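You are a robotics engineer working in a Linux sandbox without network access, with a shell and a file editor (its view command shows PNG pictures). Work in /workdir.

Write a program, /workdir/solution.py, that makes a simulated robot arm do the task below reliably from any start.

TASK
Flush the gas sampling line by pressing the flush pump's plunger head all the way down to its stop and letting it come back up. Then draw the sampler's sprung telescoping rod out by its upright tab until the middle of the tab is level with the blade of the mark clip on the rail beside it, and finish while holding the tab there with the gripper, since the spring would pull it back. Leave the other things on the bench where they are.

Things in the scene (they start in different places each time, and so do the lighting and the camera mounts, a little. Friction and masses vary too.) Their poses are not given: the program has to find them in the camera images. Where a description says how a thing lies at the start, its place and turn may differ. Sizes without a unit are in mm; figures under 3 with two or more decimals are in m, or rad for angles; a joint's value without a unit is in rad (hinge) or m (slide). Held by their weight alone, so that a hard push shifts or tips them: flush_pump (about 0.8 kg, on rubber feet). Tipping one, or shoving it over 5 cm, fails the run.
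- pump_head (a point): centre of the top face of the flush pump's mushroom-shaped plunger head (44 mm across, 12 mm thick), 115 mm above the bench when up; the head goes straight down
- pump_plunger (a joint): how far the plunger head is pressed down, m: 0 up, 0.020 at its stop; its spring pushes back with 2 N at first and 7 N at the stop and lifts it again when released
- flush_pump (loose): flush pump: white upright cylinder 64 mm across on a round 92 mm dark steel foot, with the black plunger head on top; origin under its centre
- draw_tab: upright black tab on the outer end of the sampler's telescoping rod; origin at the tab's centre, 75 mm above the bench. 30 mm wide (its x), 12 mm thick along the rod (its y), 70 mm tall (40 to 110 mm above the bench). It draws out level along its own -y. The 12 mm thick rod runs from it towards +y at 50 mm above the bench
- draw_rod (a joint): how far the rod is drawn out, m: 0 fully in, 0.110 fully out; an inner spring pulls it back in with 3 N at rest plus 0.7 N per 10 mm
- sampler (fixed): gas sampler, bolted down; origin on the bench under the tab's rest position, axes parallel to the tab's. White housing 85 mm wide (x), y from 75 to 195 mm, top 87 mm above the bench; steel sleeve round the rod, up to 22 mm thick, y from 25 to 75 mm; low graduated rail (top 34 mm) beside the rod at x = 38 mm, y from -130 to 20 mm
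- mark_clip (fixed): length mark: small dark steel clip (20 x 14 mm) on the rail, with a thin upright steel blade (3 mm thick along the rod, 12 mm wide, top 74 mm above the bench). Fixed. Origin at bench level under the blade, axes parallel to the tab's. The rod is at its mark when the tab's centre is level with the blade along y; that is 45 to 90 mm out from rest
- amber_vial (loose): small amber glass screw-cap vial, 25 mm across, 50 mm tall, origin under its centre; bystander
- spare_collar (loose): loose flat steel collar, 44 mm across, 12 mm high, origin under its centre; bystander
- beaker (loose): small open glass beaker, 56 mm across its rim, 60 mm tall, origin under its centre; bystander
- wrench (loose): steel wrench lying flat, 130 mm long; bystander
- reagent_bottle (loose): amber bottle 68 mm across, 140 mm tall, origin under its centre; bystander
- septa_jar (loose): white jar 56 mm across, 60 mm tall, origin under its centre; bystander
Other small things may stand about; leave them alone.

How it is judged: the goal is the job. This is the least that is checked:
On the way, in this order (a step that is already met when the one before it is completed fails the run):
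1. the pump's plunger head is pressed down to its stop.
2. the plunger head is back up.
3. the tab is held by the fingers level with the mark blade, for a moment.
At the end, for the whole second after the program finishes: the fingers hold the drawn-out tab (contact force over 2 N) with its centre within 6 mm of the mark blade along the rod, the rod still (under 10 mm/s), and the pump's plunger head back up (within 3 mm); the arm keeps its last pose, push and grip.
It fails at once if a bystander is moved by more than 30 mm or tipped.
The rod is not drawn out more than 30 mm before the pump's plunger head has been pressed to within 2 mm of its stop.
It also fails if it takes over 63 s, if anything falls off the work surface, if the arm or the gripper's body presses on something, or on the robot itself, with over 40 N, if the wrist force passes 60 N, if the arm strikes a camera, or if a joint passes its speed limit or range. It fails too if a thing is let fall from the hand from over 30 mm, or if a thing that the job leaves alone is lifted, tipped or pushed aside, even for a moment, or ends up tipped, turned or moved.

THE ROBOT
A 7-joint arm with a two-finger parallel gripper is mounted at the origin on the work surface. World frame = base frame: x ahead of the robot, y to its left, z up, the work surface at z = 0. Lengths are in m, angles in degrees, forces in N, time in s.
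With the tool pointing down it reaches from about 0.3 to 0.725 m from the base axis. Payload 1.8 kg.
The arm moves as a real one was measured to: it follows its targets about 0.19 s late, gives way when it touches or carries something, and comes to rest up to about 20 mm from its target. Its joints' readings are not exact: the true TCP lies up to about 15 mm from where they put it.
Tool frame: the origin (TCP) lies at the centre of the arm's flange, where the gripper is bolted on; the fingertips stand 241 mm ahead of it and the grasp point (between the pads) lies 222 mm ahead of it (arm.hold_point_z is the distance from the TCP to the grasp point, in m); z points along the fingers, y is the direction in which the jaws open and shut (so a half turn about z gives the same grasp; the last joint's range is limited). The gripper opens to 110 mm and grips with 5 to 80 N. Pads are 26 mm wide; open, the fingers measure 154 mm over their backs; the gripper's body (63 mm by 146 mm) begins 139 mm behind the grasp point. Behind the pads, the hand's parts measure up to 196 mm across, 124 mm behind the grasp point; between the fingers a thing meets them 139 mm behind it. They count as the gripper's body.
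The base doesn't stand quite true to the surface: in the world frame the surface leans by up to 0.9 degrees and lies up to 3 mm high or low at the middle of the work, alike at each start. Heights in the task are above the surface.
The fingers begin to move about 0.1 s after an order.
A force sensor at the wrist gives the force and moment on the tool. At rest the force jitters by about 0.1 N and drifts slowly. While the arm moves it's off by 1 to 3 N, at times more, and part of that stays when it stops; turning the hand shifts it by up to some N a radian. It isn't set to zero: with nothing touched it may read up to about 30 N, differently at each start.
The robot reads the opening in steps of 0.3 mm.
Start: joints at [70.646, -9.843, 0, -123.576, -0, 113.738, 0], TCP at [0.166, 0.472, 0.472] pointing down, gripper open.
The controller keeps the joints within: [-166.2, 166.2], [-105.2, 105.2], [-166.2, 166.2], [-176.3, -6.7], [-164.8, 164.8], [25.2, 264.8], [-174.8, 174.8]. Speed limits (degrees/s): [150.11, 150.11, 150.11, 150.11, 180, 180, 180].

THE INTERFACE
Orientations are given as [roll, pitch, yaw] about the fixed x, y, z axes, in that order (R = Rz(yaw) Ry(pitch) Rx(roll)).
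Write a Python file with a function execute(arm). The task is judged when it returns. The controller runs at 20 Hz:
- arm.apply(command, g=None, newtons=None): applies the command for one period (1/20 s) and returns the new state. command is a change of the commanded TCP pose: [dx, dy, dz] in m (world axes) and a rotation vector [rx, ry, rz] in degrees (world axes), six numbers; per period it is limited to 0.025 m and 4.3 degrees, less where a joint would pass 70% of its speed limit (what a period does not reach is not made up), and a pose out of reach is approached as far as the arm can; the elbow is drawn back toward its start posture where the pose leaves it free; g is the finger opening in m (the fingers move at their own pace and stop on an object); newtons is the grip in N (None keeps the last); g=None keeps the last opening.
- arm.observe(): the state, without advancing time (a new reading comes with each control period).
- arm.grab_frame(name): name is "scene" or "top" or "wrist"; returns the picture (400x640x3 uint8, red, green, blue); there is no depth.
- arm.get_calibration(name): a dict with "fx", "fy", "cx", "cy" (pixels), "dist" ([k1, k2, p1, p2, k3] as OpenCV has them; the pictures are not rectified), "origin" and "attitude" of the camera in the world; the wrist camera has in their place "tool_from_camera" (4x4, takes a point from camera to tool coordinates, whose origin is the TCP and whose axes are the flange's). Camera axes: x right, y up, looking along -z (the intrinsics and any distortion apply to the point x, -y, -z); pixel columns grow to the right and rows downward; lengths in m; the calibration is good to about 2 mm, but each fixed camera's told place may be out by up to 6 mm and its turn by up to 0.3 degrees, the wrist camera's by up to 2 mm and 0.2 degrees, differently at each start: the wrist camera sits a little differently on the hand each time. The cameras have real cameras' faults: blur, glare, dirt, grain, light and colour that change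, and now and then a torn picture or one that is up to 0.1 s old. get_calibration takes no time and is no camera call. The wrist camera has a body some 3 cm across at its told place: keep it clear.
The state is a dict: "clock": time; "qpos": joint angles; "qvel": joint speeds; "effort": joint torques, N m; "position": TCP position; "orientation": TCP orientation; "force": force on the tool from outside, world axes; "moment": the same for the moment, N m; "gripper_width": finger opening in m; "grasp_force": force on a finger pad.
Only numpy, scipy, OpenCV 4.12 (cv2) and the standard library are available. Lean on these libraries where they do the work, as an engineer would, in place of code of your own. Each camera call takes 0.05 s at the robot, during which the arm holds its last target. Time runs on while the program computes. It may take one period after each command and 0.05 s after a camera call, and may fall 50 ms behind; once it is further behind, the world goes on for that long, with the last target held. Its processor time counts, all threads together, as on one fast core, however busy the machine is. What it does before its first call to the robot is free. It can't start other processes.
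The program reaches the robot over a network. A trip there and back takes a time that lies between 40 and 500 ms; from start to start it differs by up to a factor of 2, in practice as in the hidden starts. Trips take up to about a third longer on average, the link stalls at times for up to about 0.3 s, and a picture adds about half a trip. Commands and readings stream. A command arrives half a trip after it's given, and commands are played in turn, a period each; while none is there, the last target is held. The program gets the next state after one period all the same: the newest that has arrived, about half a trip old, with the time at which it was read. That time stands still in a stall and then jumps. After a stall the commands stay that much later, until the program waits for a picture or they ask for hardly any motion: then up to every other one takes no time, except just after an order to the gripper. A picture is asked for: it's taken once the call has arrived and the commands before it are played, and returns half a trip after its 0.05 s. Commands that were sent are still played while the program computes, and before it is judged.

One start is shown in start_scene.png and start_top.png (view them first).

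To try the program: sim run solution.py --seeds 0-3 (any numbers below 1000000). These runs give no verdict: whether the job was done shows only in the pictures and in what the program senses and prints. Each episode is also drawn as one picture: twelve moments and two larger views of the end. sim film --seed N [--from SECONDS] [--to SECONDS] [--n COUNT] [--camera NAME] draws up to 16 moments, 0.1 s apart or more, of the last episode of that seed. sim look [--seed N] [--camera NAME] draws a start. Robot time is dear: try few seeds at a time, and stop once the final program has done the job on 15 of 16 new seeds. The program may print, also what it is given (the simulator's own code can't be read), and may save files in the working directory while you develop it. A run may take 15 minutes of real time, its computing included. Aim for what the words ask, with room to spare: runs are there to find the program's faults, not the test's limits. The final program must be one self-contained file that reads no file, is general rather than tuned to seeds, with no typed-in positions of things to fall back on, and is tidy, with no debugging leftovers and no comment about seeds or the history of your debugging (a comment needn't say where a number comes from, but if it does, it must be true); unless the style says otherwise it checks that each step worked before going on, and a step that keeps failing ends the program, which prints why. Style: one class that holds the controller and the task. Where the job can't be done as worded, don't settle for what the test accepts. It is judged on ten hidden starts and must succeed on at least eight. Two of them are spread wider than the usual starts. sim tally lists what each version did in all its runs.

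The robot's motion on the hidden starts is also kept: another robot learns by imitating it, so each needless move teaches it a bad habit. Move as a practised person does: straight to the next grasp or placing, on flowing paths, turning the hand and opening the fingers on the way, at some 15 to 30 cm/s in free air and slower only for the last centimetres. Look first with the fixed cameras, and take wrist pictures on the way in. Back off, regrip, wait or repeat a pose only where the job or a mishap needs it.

View /workdir/start_scene.png

View /workdir/start_top.png

```bash
cd /workdir; ls -la; sim --help; sim run --help; sim look --help; sim film --help; nproc; python3 -V
```

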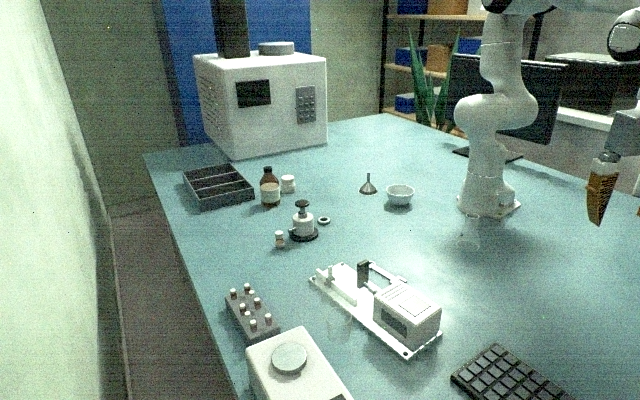

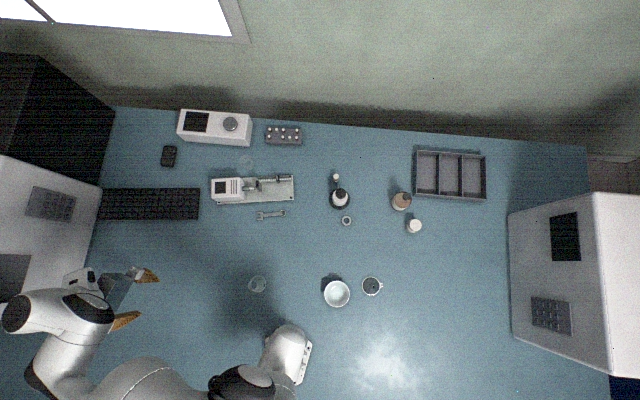

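```text
total 1040
drwxr-xr-x  3 agent agent   4096 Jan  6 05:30 .
drwxr-xr-x 23 root  root    4096 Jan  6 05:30 ..
drwxr-xr-x  2 agent agent   4096 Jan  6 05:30 pics
-rw-r--r--  1 agent agent 554291 Jan  1  1970 start_scene.png
-rw-r--r--  1 agent agent 492263 Jan  1  1970 start_top.png
usage: sim [-h] {run,look,film,tally} ...

positional arguments:
  {run,look,film,tally}

options:
  -h, --help            show this help message and exit
usage: sim run [-h] [--seeds SEEDS] [--film] program

positional arguments:
  program

options:
  -h, --help     show this help message and exit
  --seeds SEEDS
  --film
usage: sim look [-h] [--seed SEED] [--camera CAMERA]

options:
  -h, --help       show this help message and exit
  --seed SEED
  --camera CAMERA
usage: sim film [-h] [--seed SEED] [--from START] [--to STOP] [--n N]
                [--camera CAMERA]

options:
  -h, --help       show this help message and exit
  --seed SEED
  --from START
  --to STOP
  --n N
  --camera CAMERA
4
Python 3.13.15
```

```bash
cd /workdir; for s in 0 1 2 3 4 5; do sim look --seed $s; done; sim look --seed 0 --camera wrist; ls pics; sim tally
```

```bash
cd /workdir; mkdir -p d; cat > probe.py <<'E'
import numpy as np, cv2, time, pickle, os
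def execute(arm):
    s=arm.observe(); print(s)
    print([a for a in dir(arm) if not a.startswith('_')], arm.hold_point_z)
    cal={n:arm.get_calibration(n) for n in ('scene','top','wrist')}
    print(cal)
    fr={}
    for n in ('scene','top','wrist'):
        fr[n]=[]
        for i in range(3):
            fr[n].append(arm.grab_frame(n)); print(n,arm.observe()['clock'])
    k=len(os.listdir('d'))
    pickle.dump((s,cal,fr),open(f'd/p{k}.pkl','wb'))
E
sim run probe.py --seeds 0
```

```text
picture: /workdir/pics/look_1.png
picture: /workdir/pics/look_2.png
picture: /workdir/pics/look_3.png
picture: /workdir/pics/look_4.png
picture: /workdir/pics/look_5.png
picture: /workdir/pics/look_6.png
picture: /workdir/pics/look_7.png
look_1.png
look_2.png
look_3.png
look_4.png
look_5.png
look_6.png
look_7.png
no runs yet
```

```text
seed 0: ran (4.27 s)
  peaks (forces smoothed over 0.04 s; joint_speed as a share of its limit): {'wrist_N': 0.11, 'joint_speed': 0.0}
  printed:
    {'clock': 0.0, 'qpos': array([ 7.06455773e+01, -9.75826749e+00, -1.47864141e-03, -1.23734796e+02,
           -3.15626628e-06,  1.13748911e+02,  2.08916269e-04]), 'qvel': array([-0.19970527, -0.04086625, -0.16092047,  0.02378393,  0.10787372,
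            0.2643737 ,  0.00612988]), 'effort': array([  0.09547425, -27.34471965,  -0.05715608,  25.60425169,
             0.75453453,   2.73670779,   0.09492521]), 'position': array([0.16562231, 0.47146669, 0.47040039]), 'orientation': array([-179.99975309,    0.22761799,   70.64391343]), 'force': array([  5.17184561,   9.93083332, -16.63354218]), 'moment': array([ 0.25639339, -0.32056299, -0.11354271]), 'grasp_force': 0.0, 'gripper_width': 0.110544}
    ['Unreachable', 'apply', 'get_calibration', 'grab_frame', 'hold_point_z', 'observe'] 0.2224
    {'scene': {'fx': 387.23, 'fy': 386.7, 'cx': 327.84, 'cy': 204.24, 'dist': array([0., 0., 0., 0., 0.]), 'origin': array([1.01325004, 0.77546668, 0.65146963]), 'attitude': array([ 60.02595945,  -0.22764191, 151.09849163])}, 'top': {'fx': 291.1222222222222, 'fy': 291.1222222222222, 'cx': 322.73333333333335, 'cy': 202.82222222222222, 'dist': array([0., 0., 0., 0., 0.]), 'origin': array([ 0.32542639, -0.09330343,  1.21261563]), 'attitude': array([ 11.3439755 ,  -0.39743857, -90.4180693 ])}, 'wrist': {'fx': 391.39, 'fy': 390.83, 'cx': 319.61, 'cy': 195.37, 'dist': array([-5.494e-02,  6.203e-02,  2.200e-04, -4.000e-05, -2.105e-02]), 'tool_from_camera': array([[-6.52148564e-04,  9.67975523e-01,  2.51043746e-01,
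             8.42599736e-02],
           [ 9.99999474e-01,  4.32527681e-04,  9.30005294e-04,
            -2.30730569e-02],
           [ 7.91638991e-04,  2.51044221e-01, -9.67975295e-01,
             2.09462452e-02],
           [ 0.00000000e+00,  0.00000000e+00,  0.00000000e+00,
             1.00000000e+00]])}}
    scene 0.2417
    scene 0.5667
    scene 0.8917
    top 1.2333
    top 1.5583
    top 1.8833
    wrist 2.2083
    wrist 2.5417
    wrist 2.875
1 run
```

View /workdir/pics/look_1.png

```bash
cd /workdir; python3 -c "
import cv2
for i in range(1,8): print(cv2.imread(f'pics/look_{i}.png').shape)"; ls d pics
```

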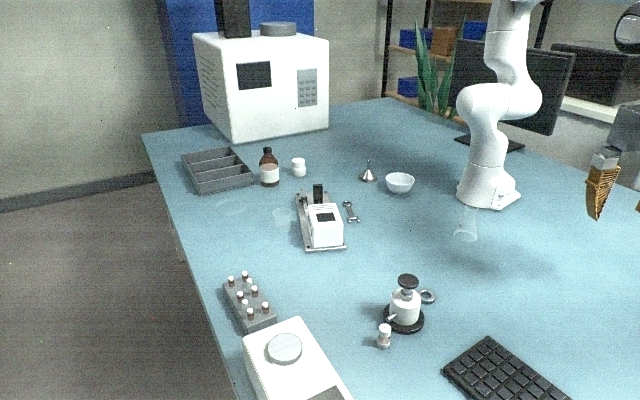

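```text
(400, 640, 3)
(400, 640, 3)
(400, 640, 3)
(400, 640, 3)
(400, 640, 3)
(400, 640, 3)
(400, 640, 3)
d:
p0.pkl

pics:
look_1.png
look_2.png
look_3.png
look_4.png
look_5.png
look_6.png
look_7.png
```

```bash
cd /workdir; for s in 0 1 2 3 4 5 6 7 8 9 10 11; do sim look --seed $s --camera top; done >/dev/null; python3 -c "
import cv2,numpy as np
im=[cv2.resize(cv2.imread(f'pics/look_{i}.png')[100:320,140:500],None,fx=1.6,fy=1.6,interpolation=cv2.INTER_CUBIC) for i in range(8,20)]
cv2.imwrite('m.png',np.vstack([np.hstack(im[i:i+3]) for i in range(0,12,3)]))
im=[cv2.imread(f'pics/look_{i}.png') for i in range(2,8)]
cv2.imwrite('m2.png',np.vstack([np.hstack(im[i:i+2]) for i in range(0,6,2)]))
"
```

View /workdir/m.png

View /workdir/m2.png

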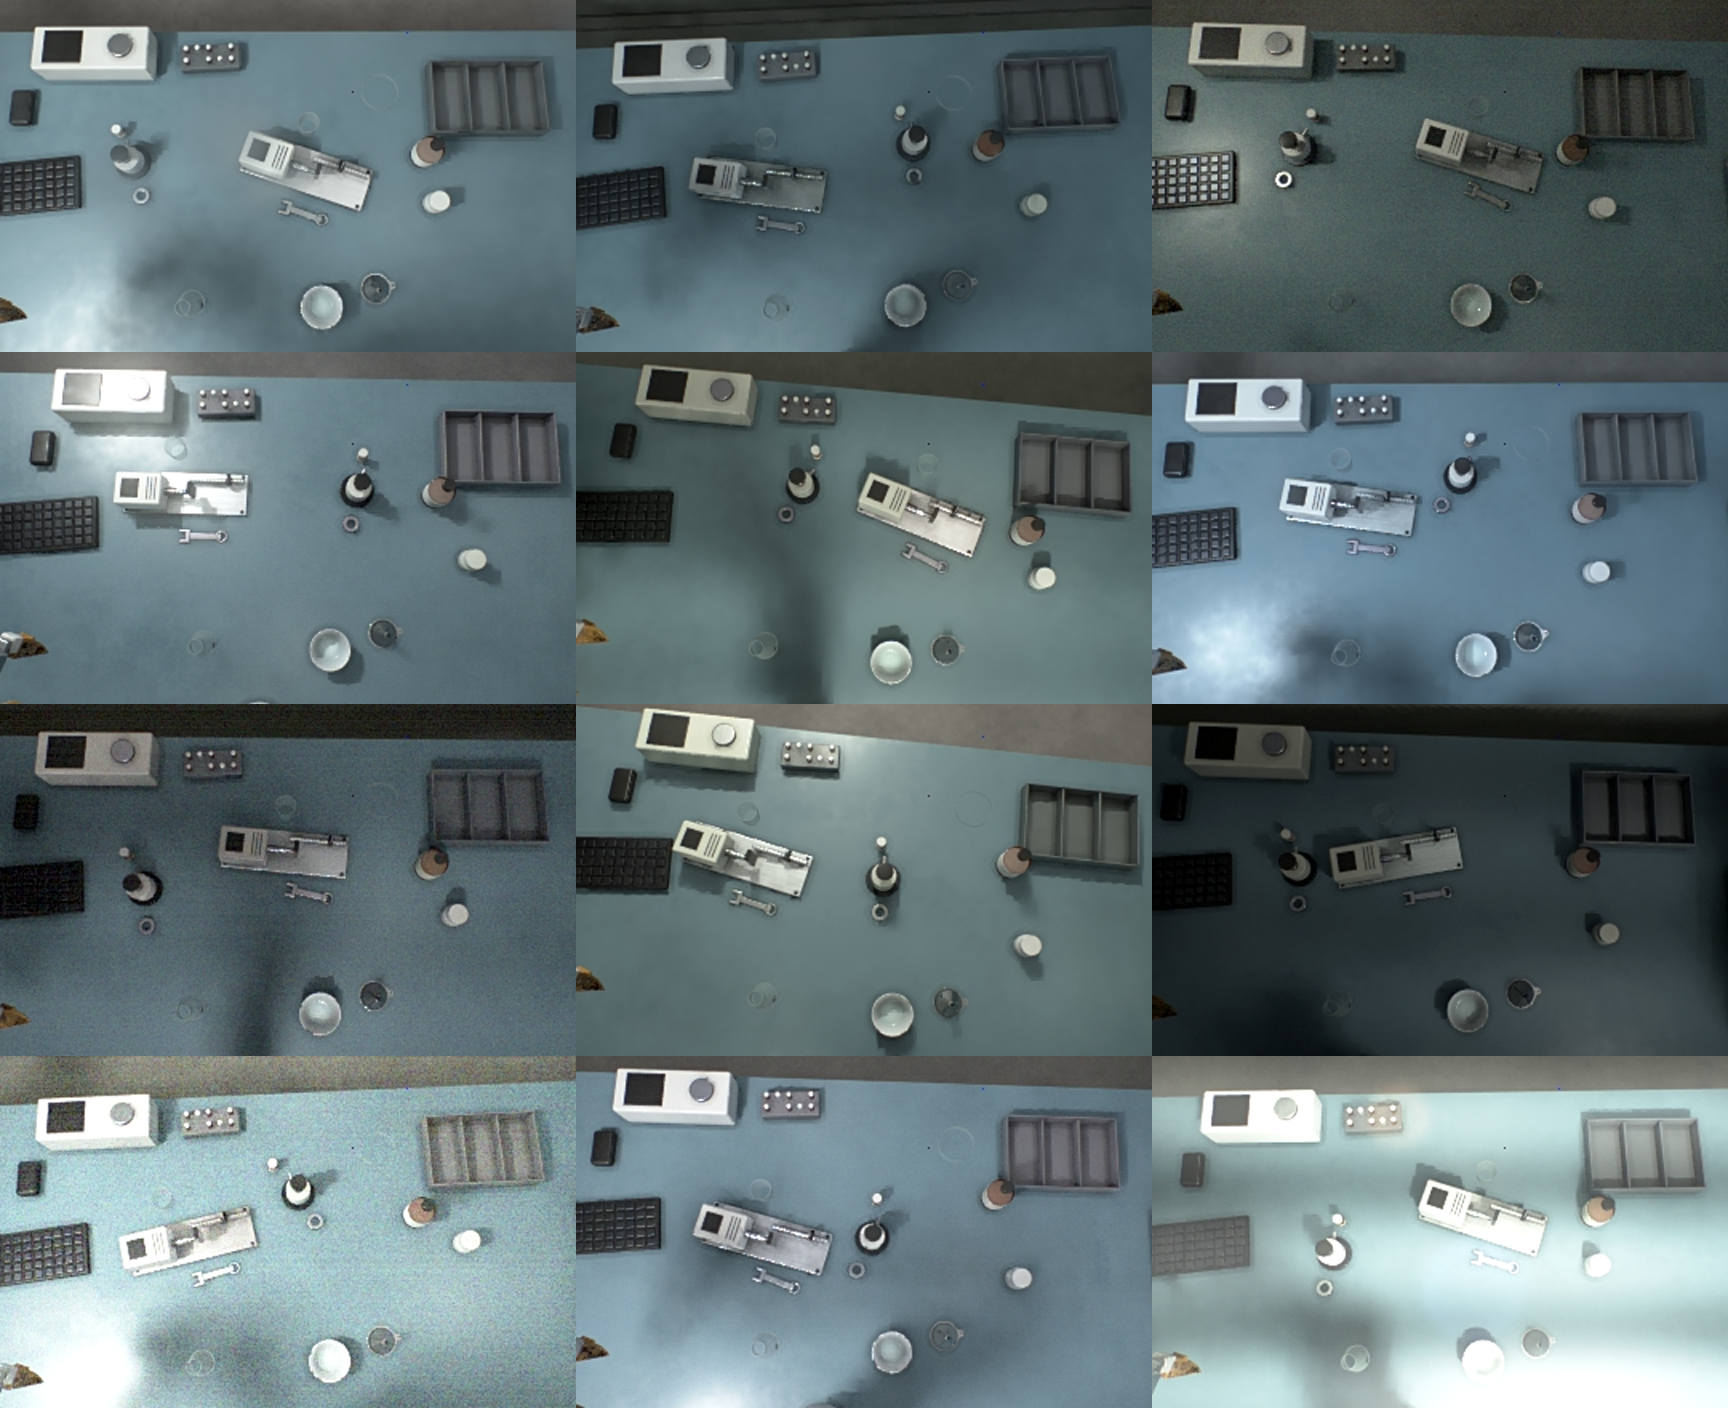

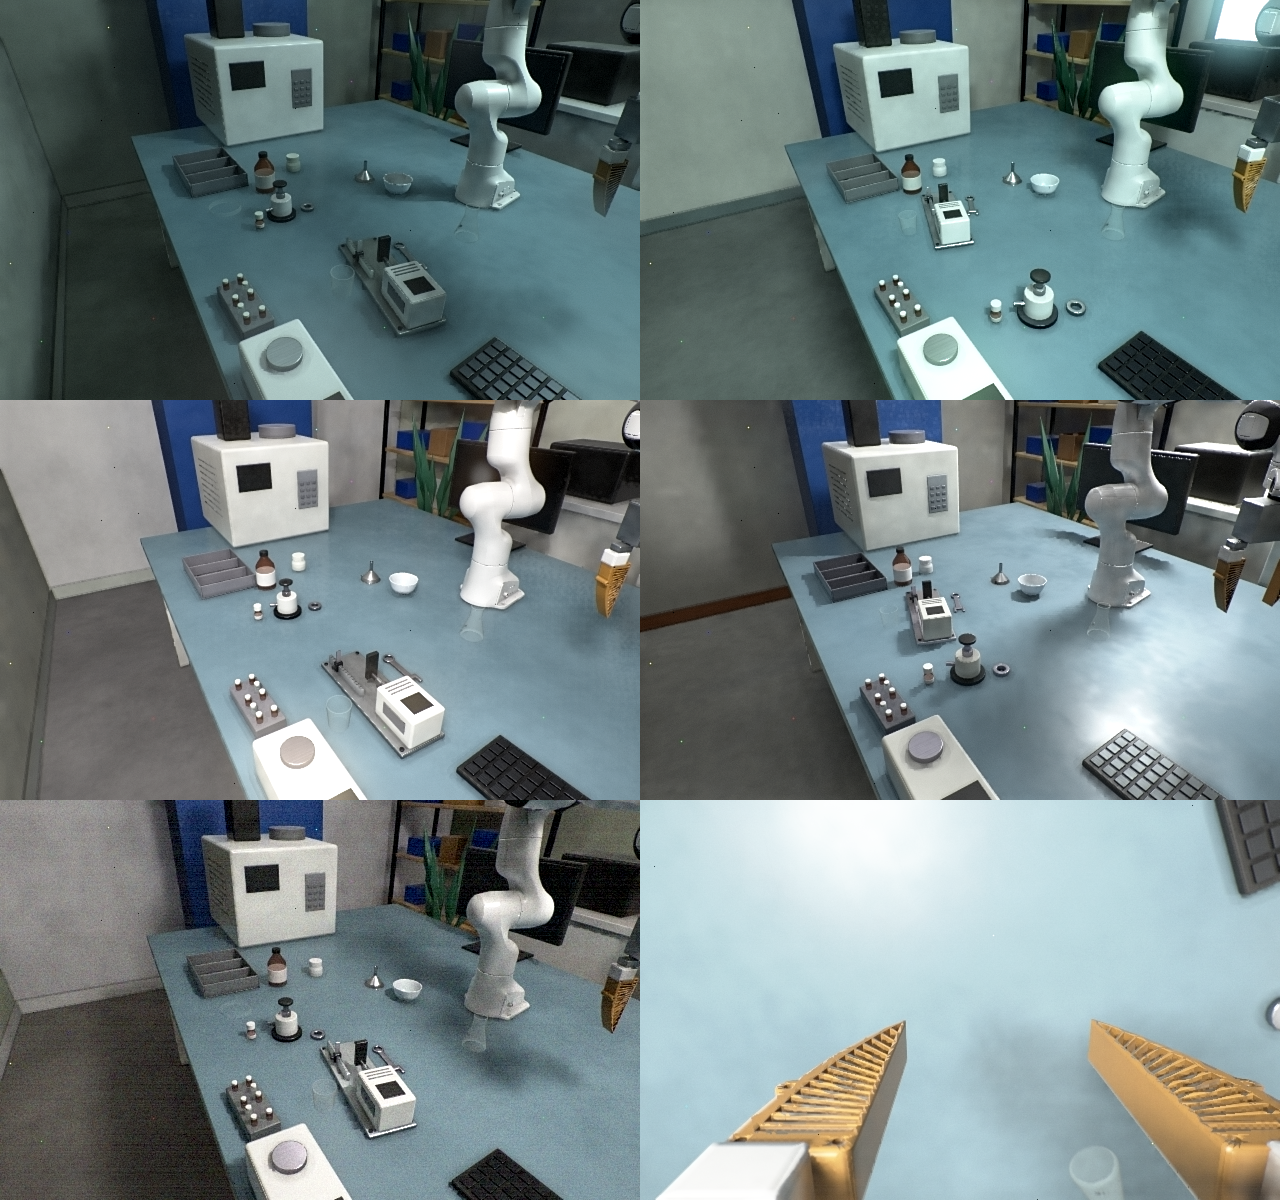

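```bash
cd /workdir; cat > g.py <<'E'
import numpy as np, cv2, pickle
from scipy.spatial.transform import Rotation as Rot
def cam(cal,st=None):
    K=np.array([[cal['fx'],0,cal['cx']],[0,cal['fy'],cal['cy']],[0,0,1]])
    if 'origin' in cal:
        R=Rot.from_euler('xyz',cal['attitude'],degrees=True).as_matrix(); o=np.array(cal['origin'])
    else:
        Rt=Rot.from_euler('xyz',st['orientation'],degrees=True).as_matrix(); T=cal['tool_from_camera']
        R=Rt@T[:3,:3]; o=st['position']+Rt@T[:3,3]
    return K,np.array(cal['dist']),R@np.diag([1,-1,-1]),o
def proj(c,P):
    K,d,R,o=c
    q=(np.asarray(P,float).reshape(-1,3)-o)@R
    return cv2.projectPoints(q,np.zeros(3),np.zeros(3),K,d)[0].reshape(-1,2)
def back(c,uv,z):
    K,d,R,o=c
    n=cv2.undistortPoints(np.array(uv,float).reshape(-1,1,2),K,d).reshape(-1,2)
    r=np.c_[n,np.ones(len(n))]@R.T
    return o+r*((z-o[2])/r[:,2])[:,None]
E
python3 -c "
from g import *
s,cal,fr=pickle.load(open('d/p0.pkl','rb'))
a=cv2.resize(fr['top'][0][140:260,190:400,::-1],None,fx=6,fy=6,interpolation=cv2.INTER_CUBIC)
b=cv2.resize(fr['scene'][0][170:350,250:460,::-1],None,fx=6,fy=6,interpolation=cv2.INTER_CUBIC)
cv2.imwrite('m.png',np.vstack([a,b]))
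c=cam(cal['top'])
print(back(c,[[140+130/1.6,100+153/1.6]],.115),back(c,[[140+315/1.6,100+165/1.6]],.11),back(c,[[140+258/1.6,100+150/1.6]],.087))
"
```

View /workdir/m.png

```text
[[0.57618028 0.28850313 0.115     ]] [[ 0.54505885 -0.15719456  0.11      ]] [[ 0.58839024 -0.01781616  0.087     ]]
```

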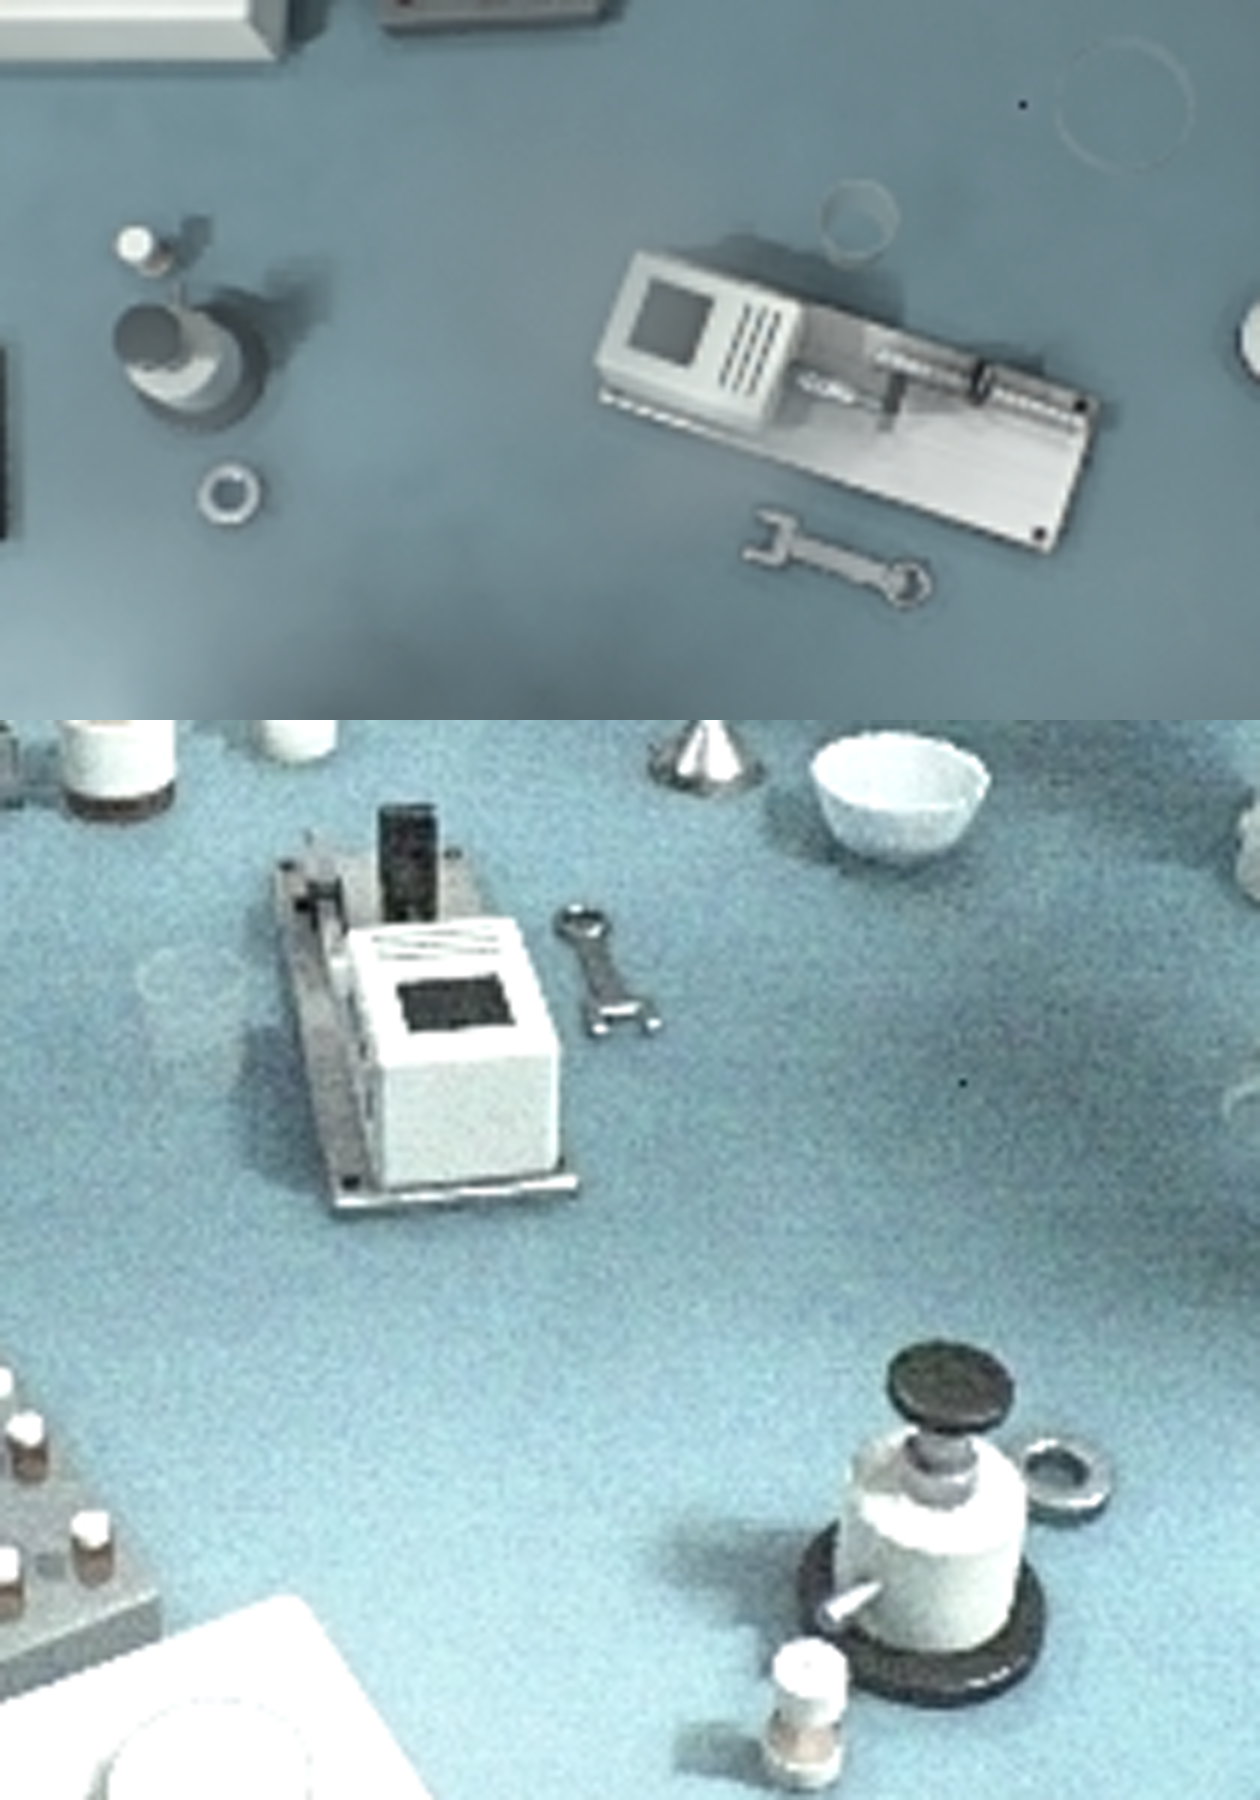

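```bash
cd /workdir; cat > probe.py <<'E'
import numpy as np, cv2, pickle, os
from scipy.spatial.transform import Rotation as Rot
def execute(arm):
    s=arm.observe()
    cal={n:arm.get_calibration(n) for n in ('scene','top','wrist')}
    log=[];pics=[]
    cp=s['position'].copy(); cR=Rot.from_euler('xyz',s['orientation'],degrees=True)
    def go(p,yaw,T,g=None,hold=6):
        nonlocal cp,cR
        p=np.array(p)+[0,0,.241]; R=Rot.from_euler('xyz',[180,0,yaw],degrees=True)
        d=p-cp; r=(R*cR.inv()).as_rotvec(degrees=True); n=int(T*20); u0=0; p0=cp
        for i in range(1,n+1+hold):
            t=min(1,i/n); u=t**3*(10-15*t+6*t*t)
            st=arm.apply(np.r_[d*(u-u0),r*(u-u0)],g); u0=u; log.append((p0+d*u,st))
        cp=p;cR=R
    def pic(tag):
        a=arm.observe(); im=arm.grab_frame('wrist'); b=arm.observe(); pics.append((tag,im,b))
        print(tag,a['clock'],b['clock'],(b['position']-cp).round(4),b['orientation'].round(2),b['force'].round(1),b['gripper_width'])
    go([.54,.29,.2],20,2,0.0);pic('p1')
    go([.576,.288,.15],20,1);pic('p2')
    go([.55,-.13,.2],-17,2.5,.05);pic('s1')
    go([.55,-.145,.15],-17,1);pic('s2')
    go([.49,-.125,.15],-17,1);pic('s3')
    go([.55,-.2,.15],-17,1,.012);pic('s4')
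    go([.55,-.1,.17],73,2,.11);pic('s5')
    pickle.dump((cal,log,pics),open('d/survey.pkl','wb'))
E
sim run probe.py --seeds 0; python3 -c "
from g import *
cal,log,pics=pickle.load(open('d/survey.pkl','rb'))
im=[p[1][...,::-1] for p in pics];im.append(im[0]*0)
cv2.imwrite('m.png',np.vstack([np.hstack(im[i:i+2]) for i in range(0,8,2)]))
for c,s in log[:150]: print(round(s['clock'],3),(c*1e3).round(1),((s['position']-c)*1e3).round(1),s['force'].round(1),round(s['gripper_width'],4))
"
```

View /workdir/m.png

```text
seed 0: ran (16.32 s)
  peaks (forces smoothed over 0.04 s; joint_speed as a share of its limit): {'wrist_N': 1.2, 'joint_speed': 0.41}
  printed:
    p1 2.2083 2.55 [-0.0026 -0.0016 -0.0035] [179.42  -0.95  20.64] [  5.5   9.6 -16.8] 0.000564
    p2 3.85 4.1917 [-0.0044 -0.0014 -0.002 ] [179.04   0.54  19.39] [  5.8   9.5 -16.6] 0.000564
    s1 6.9917 7.3333 [ 0.0009  0.0018 -0.0065] [-179.72   -0.66  -17.65] [  5.8   9.2 -16.8] 0.04991400000000001
    s2 8.6333 8.975 [ 0.0004  0.0017 -0.0013] [179.78   0.9  -17.81] [  5.6   8.9 -16.5] 0.04991400000000001
    s3 10.275 10.6667 [ 0.0043 -0.0004 -0.0029] [-179.39    1.21  -16.78] [  5.9   9.1 -16.4] 0.04991400000000001
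    s4 11.9583 12.3 [-0.0024  0.0024 -0.0037] [179.29  -0.88 -17.68] [  5.5   9.4 -16.7] 0.012126000000000001
    s5 14.6 14.9333 [ 0.0068 -0.0019 -0.0058] [179.83  -0.53  71.98] [  5.1   9.8 -16.7] 0.10998000000000001
seed 0 drawn, picture: /workdir/pics/film_2_0.png
1 run
0.0 [165.7 471.4 470.4] [-0.1  0.   0. ] [  5.2   9.9 -16.6] 0.1105
0.008 [166.1 471.3 470.4] [-0.4  0.2  0. ] [  5.1   9.9 -16.5] 0.1105
0.058 [167.  470.8 470.3] [-1.4  0.7  0.1] [  5.2   9.9 -16.5] 0.1105
0.108 [168.8 469.9 470.1] [-3.2  1.6  0.3] [  5.1  10.  -16.5] 0.1105
0.158 [171.6 468.6 469.9] [-6.   2.9  0.5] [  5.1  10.  -16.6] 0.1105
0.2 [175.6 466.6 469.6] [-10.    4.8   0.8] [  5.    9.9 -16.6] 0.1105
0.258 [180.8 464.1 469.2] [-15.2   7.4   1.2] [  5.2  10.  -16.5] 0.099
0.308 [187.3 461.  468.7] [-21.7  10.5   1.7] [  5.2   9.9 -16.6] 0.0815
0.35 [195.2 457.1 468.1] [-29.5  14.3   2.3] [  5.   10.3 -16.3] 0.0649
0.408 [204.4 452.7 467.4] [-38.3  18.6   3. ] [  4.4   9.9 -16.2] 0.0412
0.458 [214.9 447.6 466.5] [-47.9  23.4   3.8] [  4.5  10.2 -16.4] 0.0203
0.5 [226.7 441.9 465.6] [-58.2  28.5   4.6] [  4.2  10.4 -16.2] 0.0085
0.558 [239.6 435.6 464.6] [-67.7  33.4   5.2] [  3.6  11.4 -17.3] 0.0025
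0.6 [253.7 428.8 463.5] [-78.2  38.7   6. ] [  3.1  10.4 -16.6] 0.0011
0.658 [268.7 421.5 462.3] [-86.6  43.2   6.5] [  3.5  11.2 -16.3] 0.0006
0.708 [284.5 413.9 461.1] [-95.2  47.7   7.1] [  2.4  10.  -16. ] 0.0006
0.758 [300.9 405.9 459.8] [-103.2   51.8    7.7] [  1.4   8.8 -15.1] 0.0006
0.808 [317.9 397.6 458.4] [-110.4   55.4    8.3] [  2.2  10.3 -17.1] 0.0006
0.858 [335.3 389.2 457.1] [-116.7   58.3    9. ] [  5.1   8.6 -16.8] 0.0006
0.9 [352.8 380.7 455.7] [-124.1   61.6    9.9] [  3.1   9.3 -17.3] 0.0006
0.958 [370.3 372.2 454.3] [-126.1   61.8   10.6] [  2.7   8.9 -17.1] 0.0006
1.008 [387.7 363.8 453. ] [-129.    62.4   11.2] [  5.8  11.3 -16.9] 0.0006
1.058 [404.7 355.6 451.6] [-130.9   62.1   11.4] [  4.7  12.1 -16.1] 0.0006
1.108 [421.2 347.6 450.3] [-131.7   60.8   11.2] [  5.2  11.2 -16.5] 0.0006
1.15 [437.  339.9 449.1] [-134.2   60.4   11. ] [  6.1  10.3 -16.6] 0.0006
1.208 [452.  332.7 447.9] [-130.    56.3   10.1] [  7.   12.2 -17.5] 0.0006
1.258 [466.  325.9 446.8] [-127.4   53.4    9.6] [  4.1  10.  -17. ] 0.0006
1.308 [478.9 319.6 445.8] [-123.6   50.1    9.2] [  2.1  10.6 -18. ] 0.0006
1.358 [490.7 313.9 444.9] [-118.7   46.4    8.9] [  5.5  13.4 -18.6] 0.0006
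1.408 [501.2 308.8 444. ] [-112.7   42.5    8.5] [  4.9  11.5 -17.9] 0.0006
1.458 [510.5 304.3 443.3] [-105.8   38.2    8.1] [  5.9   9.1 -17.7] 0.0006
1.508 [518.3 300.5 442.7] [-98.   33.8   7.5] [  7.3  10.1 -17.4] 0.0006
1.558 [524.8 297.4 442.2] [-89.5  29.2   6.9] [  4.6  10.5 -15.8] 0.0006
1.608 [530.  294.8 441.8] [-80.5  24.6   6.1] [  6.1  11.8 -15.1] 0.0006
1.658 [534.  292.9 441.5] [-71.1  20.1   5.2] [  6.9   9.1 -15.2] 0.0006
1.708 [536.8 291.6 441.3] [-61.5  15.8   4.1] [  7.4   9.9 -17. ] 0.0006
1.758 [538.6 290.7 441.1] [-51.9  11.6   3. ] [  5.8  10.2 -18. ] 0.0006
1.808 [539.6 290.2 441. ] [-42.6   7.8   1.8] [  5.8  10.1 -17.8] 0.0006
1.858 [539.9 290.  441. ] [-33.9   4.4   0.5] [  7.9   7.9 -17. ] 0.0006
1.908 [540. 290. 441.] [-26.2   1.6  -0.7] [  7.1   8.7 -16.4] 0.0006
1.958 [540. 290. 441.] [-19.5  -0.7  -1.7] [  7.6   8.2 -16.9] 0.0006
2.008 [540. 290. 441.] [-14.1  -2.4  -2.6] [  6.9   8.7 -16.7] 0.0006
2.058 [540. 290. 441.] [-9.7 -3.7 -3.4] [  6.6   9.4 -16.6] 0.0006
2.1 [540. 290. 441.] [-7.  -4.4 -3.8] [  6.    9.4 -16.1] 0.0006
2.15 [540. 290. 441.] [-4.6 -4.8 -4.2] [  5.8   9.9 -17.2] 0.0006
2.208 [540. 290. 441.] [-2.9 -4.7 -4.4] [  5.2   9.4 -16.7] 0.0006
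2.6 [540.  290.  440.9] [-2.6 -1.6 -3.4] [  5.6   9.5 -16.7] 0.0006
2.65 [540.3 290.  440.6] [-2.8 -1.7 -3. ] [  5.9   9.5 -16.7] 0.0006
2.692 [541.  289.9 439.7] [-3.4 -1.7 -2.1] [  5.6   9.5 -16.8] 0.0006
2.75 [542.1 289.9 438.1] [-4.5 -1.8 -0.6] [  5.7   9.7 -17. ] 0.0006
2.8 [543.7 289.8 435.8] [-6.  -1.8  1.7] [  5.8   9.5 -16.9] 0.0006
2.85 [545.9 289.7 432.8] [-8.2 -1.8  4.6] [  5.7   9.4 -16.7] 0.0006
2.9 [548.5 289.5 429.2] [-10.8  -1.6   8.2] [  5.8   9.4 -16.6] 0.0006
2.95 [551.4 289.4 425.1] [-13.7  -1.4  12.3] [  5.9   9.6 -16.6] 0.0006
3.0 [554.6 289.2 420.7] [-16.9  -1.2  16.6] [  5.6   9.3 -16.4] 0.0006
3.05 [558. 289. 416.] [-20.2  -1.1  21. ] [  5.7   9.5 -16.2] 0.0006
3.1 [561.4 288.8 411.3] [-23.2  -1.1  25. ] [  6.   10.2 -16.2] 0.0006
3.15 [564.6 288.6 406.9] [-25.9  -1.2  28.4] [  5.6   9.6 -16.5] 0.0006
3.2 [567.5 288.5 402.8] [-27.9  -1.5  30.8] [  5.1   9.2 -16.1] 0.0006
3.25 [570.1 288.3 399.2] [-29.1  -1.8  32.1] [  5.4   9.4 -15.6] 0.0006
3.3 [572.3 288.2 396.2] [-29.4  -2.2  32.1] [  5.4   9.2 -16.4] 0.0006
3.35 [573.9 288.1 393.9] [-28.8  -2.5  30.8] [  4.8   8.3 -16. ] 0.0006
3.4 [575.  288.1 392.3] [-27.3  -2.9  28.2] [  4.6   8.9 -15.6] 0.0006
3.45 [575.7 288.  391.4] [-25.   -3.1  24.6] [  4.9   9.5 -15.2] 0.0006
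3.5 [576.  288.  391.1] [-22.1  -3.3  20.2] [  6.2  10.  -17.4] 0.0006
3.55 [576. 288. 391.] [-19.   -3.3  15.4] [  6.1   8.7 -17.8] 0.0006
3.6 [576. 288. 391.] [-15.9  -3.4  10.7] [  5.1   9.7 -18.2] 0.0006
3.65 [576. 288. 391.] [-13.2  -3.3   6.4] [  5.2   9.5 -17.7] 0.0006
3.7 [576. 288. 391.] [-10.7  -3.3   2.8] [  5.8   9.1 -16.8] 0.0006
3.75 [576. 288. 391.] [-8.8 -3.2 -0.1] [  5.8   9.7 -17.5] 0.0006
3.8 [576. 288. 391.] [-7.2 -3.  -2.2] [  6.2   9.2 -16.8] 0.0006
3.85 [576. 288. 391.] [-6.2 -2.8 -3.4] [  6.2   9.4 -16.9] 0.0006
4.242 [576. 288. 391.] [-4.3 -1.4 -1.9] [  5.7   9.6 -16.5] 0.0006
4.283 [576.  287.7 391. ] [-4.3 -1.2 -1.9] [  5.8   9.7 -16.7] 0.0006
4.342 [575.9 287.2 391.1] [-4.2 -0.7 -2. ] [  5.7   9.6 -16.8] 0.0006
4.392 [575.9 286.1 391.2] [-4.1  0.4 -2.1] [  5.6   9.7 -16.7] 0.0006
4.442 [575.8 284.4 391.4] [-4.   2.  -2.3] [  5.7   9.6 -16.8] 0.0006
4.492 [575.6 282.  391.7] [-3.9  4.5 -2.6] [  5.7   9.8 -16.9] 0.0011
4.542 [575.4 278.8 392.1] [-3.7  7.7 -3. ] [  5.8   9.8 -16.8] 0.0121
4.592 [575.2 274.7 392.6] [-3.4 11.8 -3.6] [  5.7   9.7 -16.9] 0.0296
4.642 [574.9 269.7 393.2] [-3.1 16.7 -4.2] [  5.6   9.7 -16.7] 0.0429
4.692 [574.5 263.8 393.9] [-2.6 22.4 -5. ] [  5.2   9.5 -16.6] 0.0474
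4.742 [574.1 256.9 394.7] [-1.9 28.7 -5.8] [  5.5   9.6 -16.6] 0.0491
4.792 [573.6 249.  395.7] [-0.9 35.6 -6.8] [  5.2   9.8 -16.9] 0.0496
4.842 [573.  240.2 396.7] [ 0.4 42.9 -7.9] [  5.3   9.8 -16.7] 0.0499
4.892 [572.4 230.5 397.9] [ 2.1 50.5 -9.1] [  5.5  10.  -16.2] 0.0499
4.942 [571.8 219.8 399.2] [  4.2  58.2 -10.3] [  6.2  10.4 -15.9] 0.0499
4.992 [571.  208.4 400.5] [  6.4  66.1 -11.7] [  6.9  10.4 -16.5] 0.0499
5.042 [570.3 196.1 402. ] [  8.6  73.7 -13.3] [  5.8   9.9 -17.3] 0.0499
5.083 [569.5 183.1 403.5] [ 10.3  82.  -14.8] [  5.8  10.3 -18.2] 0.0499
5.142 [568.6 169.5 405.2] [ 12.2  87.8 -16.1] [  3.5   9.4 -19.7] 0.0499
5.183 [567.7 155.3 406.9] [ 13.5  95.5 -17.3] [  5.5   8.  -17.8] 0.0499
5.242 [566.8 140.6 408.6] [ 14.9  99.7 -18. ] [  6.5   8.6 -16.3] 0.0499
5.292 [565.9 125.6 410.4] [ 16.  104.5 -18.4] [  6.8   9.1 -17.7] 0.0499
5.342 [564.9 110.2 412.3] [ 16.9 108.6 -18.7] [  5.9  10.3 -16.4] 0.0499
5.392 [564.   94.7 414.1] [ 17.7 111.9 -18.7] [  4.8  11.6 -18.2] 0.0499
5.442 [563.  79. 416.] [ 18.4 114.5 -18.6] [  5.4  10.2 -16.1] 0.0499
5.492 [562.   63.3 417.9] [ 18.8 116.2 -18.4] [  4.9   8.9 -15.2] 0.0499
5.542 [561.1  47.8 419.7] [ 19.1 117.2 -18.1] [  5.5  10.5 -14.6] 0.0499
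5.592 [560.1  32.4 421.6] [ 19.2 117.5 -17.8] [  4.3  11.1 -15.1] 0.0499
5.642 [559.2  17.4 423.4] [ 19.1 117.  -17.5] [  3.8   9.5 -16.5] 0.0499
5.692 [558.3   2.7 425.1] [ 18.9 115.8 -17.2] [  6.7  10.2 -13.9] 0.0499
5.742 [557.4 -11.5 426.8] [ 18.6 114.  -16.8] [  6.6   8.1 -14.7] 0.0499
5.792 [556.5 -25.1 428.5] [ 18.1 111.5 -16.4] [  6.3   7.2 -15.3] 0.0499
5.842 [555.7 -38.1 430. ] [ 17.5 108.4 -16. ] [  6.6   7.9 -17.7] 0.0499
5.892 [555.  -50.4 431.5] [ 16.9 104.7 -15.5] [  5.9   6.8 -14.7] 0.0499
5.942 [554.2 -61.8 432.8] [ 16.1 100.4 -15. ] [  7.7   9.3 -15.2] 0.0499
5.983 [553.6 -72.5 434.1] [ 15.6  98.1 -14.8] [  7.5   9.7 -15.2] 0.0499
6.042 [553.  -82.2 435.3] [ 14.5  90.3 -13.9] [  7.2   8.6 -15.6] 0.0499
6.092 [552.4 -91.  436.3] [ 13.7  84.5 -13.3] [  6.5  10.1 -16.5] 0.0499
6.133 [551.9 -98.9 437.3] [ 13.   80.7 -13. ] [  4.3   8.5 -16.3] 0.0499
6.192 [ 551.5 -105.8  438.1] [ 12.   71.9 -12.1] [  5.1   7.5 -15.7] 0.0499
6.242 [ 551.1 -111.7  438.8] [ 11.2  65.3 -11.4] [  4.6   8.  -15.5] 0.0499
6.292 [ 550.8 -116.7  439.4] [ 10.2  58.4 -10.9] [  4.1   6.8 -15.2] 0.0499
6.342 [ 550.6 -120.8  439.9] [  9.1  51.6 -10.6] [  4.6   7.9 -15.5] 0.0499
6.392 [ 550.4 -124.   440.3] [  7.9  44.8 -10.4] [  5.6   8.3 -16.9] 0.0499
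6.433 [ 550.2 -126.4  440.6] [  6.8  39.6 -10.3] [  4.6   8.3 -17.3] 0.0499
6.492 [ 550.1 -128.1  440.8] [  5.3  31.9 -10.1] [  4.    8.6 -18.1] 0.0499
6.533 [ 550.1 -129.2  440.9] [  4.4  27.  -10. ] [  3.9   7.3 -16.5] 0.0499
6.592 [ 550.  -129.7  441. ] [ 3.3 20.4 -9.6] [  5.    7.9 -17.6] 0.0499
6.642 [ 550. -130.  441.] [ 2.5 15.4 -9.1] [  5.9   8.3 -16.5] 0.0499
6.692 [ 550. -130.  441.] [ 1.8 11.1 -8.5] [  7.5   8.8 -16.1] 0.0499
6.742 [ 550. -130.  441.] [ 1.3  7.5 -7.9] [  5.5   8.4 -16.1] 0.0499
6.792 [ 550. -130.  441.] [ 0.9  4.6 -7.4] [  5.4   8.2 -16.8] 0.0499
6.842 [ 550. -130.  441.] [ 0.7  2.5 -6.9] [  6.    8.3 -16.1] 0.0499
6.892 [ 550. -130.  441.] [ 0.5  1.  -6.6] [  5.7   8.7 -15.8] 0.0499
6.942 [ 550. -130.  441.] [ 0.4  0.3 -6.4] [  5.6   9.  -16.2] 0.0499
6.992 [ 550. -130.  441.] [ 0.5  0.1 -6.3] [  5.7   9.  -16.4] 0.0499
7.383 [ 550.  -130.   440.9] [ 0.9  1.8 -6.4] [  5.8   9.2 -16.6] 0.0499
7.433 [ 550.  -130.1  440.6] [ 0.9  1.8 -6.1] [  5.8   9.2 -16.7] 0.0499
7.483 [ 550.  -130.4  439.7] [ 0.9  2.  -5.2] [  5.9   9.2 -16.8] 0.0499
7.533 [ 550.  -130.9  438.1] [ 0.9  2.3 -3.6] [  6.    9.2 -16.7] 0.0499
7.583 [ 550.  -131.6  435.8] [ 0.9  3.  -1.3] [  6.1   9.2 -16.7] 0.0499
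7.633 [ 550.  -132.4  432.8] [0.9 3.8 1.6] [  5.9   9.1 -16.7] 0.0499
7.683 [ 550.  -133.5  429.2] [0.9 5.  5.2] [  5.8   9.2 -16.6] 0.0499
7.733 [ 550.  -134.8  425.1] [0.9 6.3 9.3] [  6.    9.4 -16.7] 0.0499
7.775 [ 550.  -136.1  420.7] [ 0.9  7.6 13.8] [  6.    9.4 -16.8] 0.0499
7.833 [ 550.  -137.5  416. ] [ 0.9  8.9 18.4] [  6.    9.5 -16.7] 0.0499
7.883 [ 550.  -138.9  411.3] [ 0.8 10.  23. ] [  6.    9.6 -16.2] 0.0499
7.925 [ 550.  -140.2  406.9] [ 0.7 11.  27.3] [  6.   10.  -15.9] 0.0499
7.983 [ 550.  -141.5  402.8] [ 0.5 11.4 30.5] [  5.2   9.  -15.9] 0.0499
8.033 [ 550.  -142.6  399.2] [ 0.2 11.6 32.4] [  5.9   9.  -16.2] 0.0499
8.083 [ 550.  -143.4  396.2] [-0.3 11.5 32.8] [  5.8  10.  -15.6] 0.0499
8.133 [ 550.  -144.1  393.9] [-0.7 10.9 31.7] [  5.    8.9 -16.1] 0.0499
8.183 [ 550.  -144.6  392.3] [-0.9  9.9 29.3] [  5.3  10.1 -16. ] 0.0499
8.233 [ 550.  -144.9  391.4] [-1.   8.7 25.6] [  5.3   9.3 -15.4] 0.0499
8.275 [ 550.  -145.   391.1] [-1.   7.5 22. ] [  6.    9.1 -16.4] 0.0499
8.333 [ 550. -145.  391.] [-0.9  5.8 16.4] [  5.8   7.4 -15.8] 0.0499
8.383 [ 550. -145.  391.] [-0.8  4.5 11.8] [  5.1   8.5 -16. ] 0.0499
8.433 [ 550. -145.  391.] [-0.7  3.4  7.7] [  4.8   8.2 -17. ] 0.0499
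```

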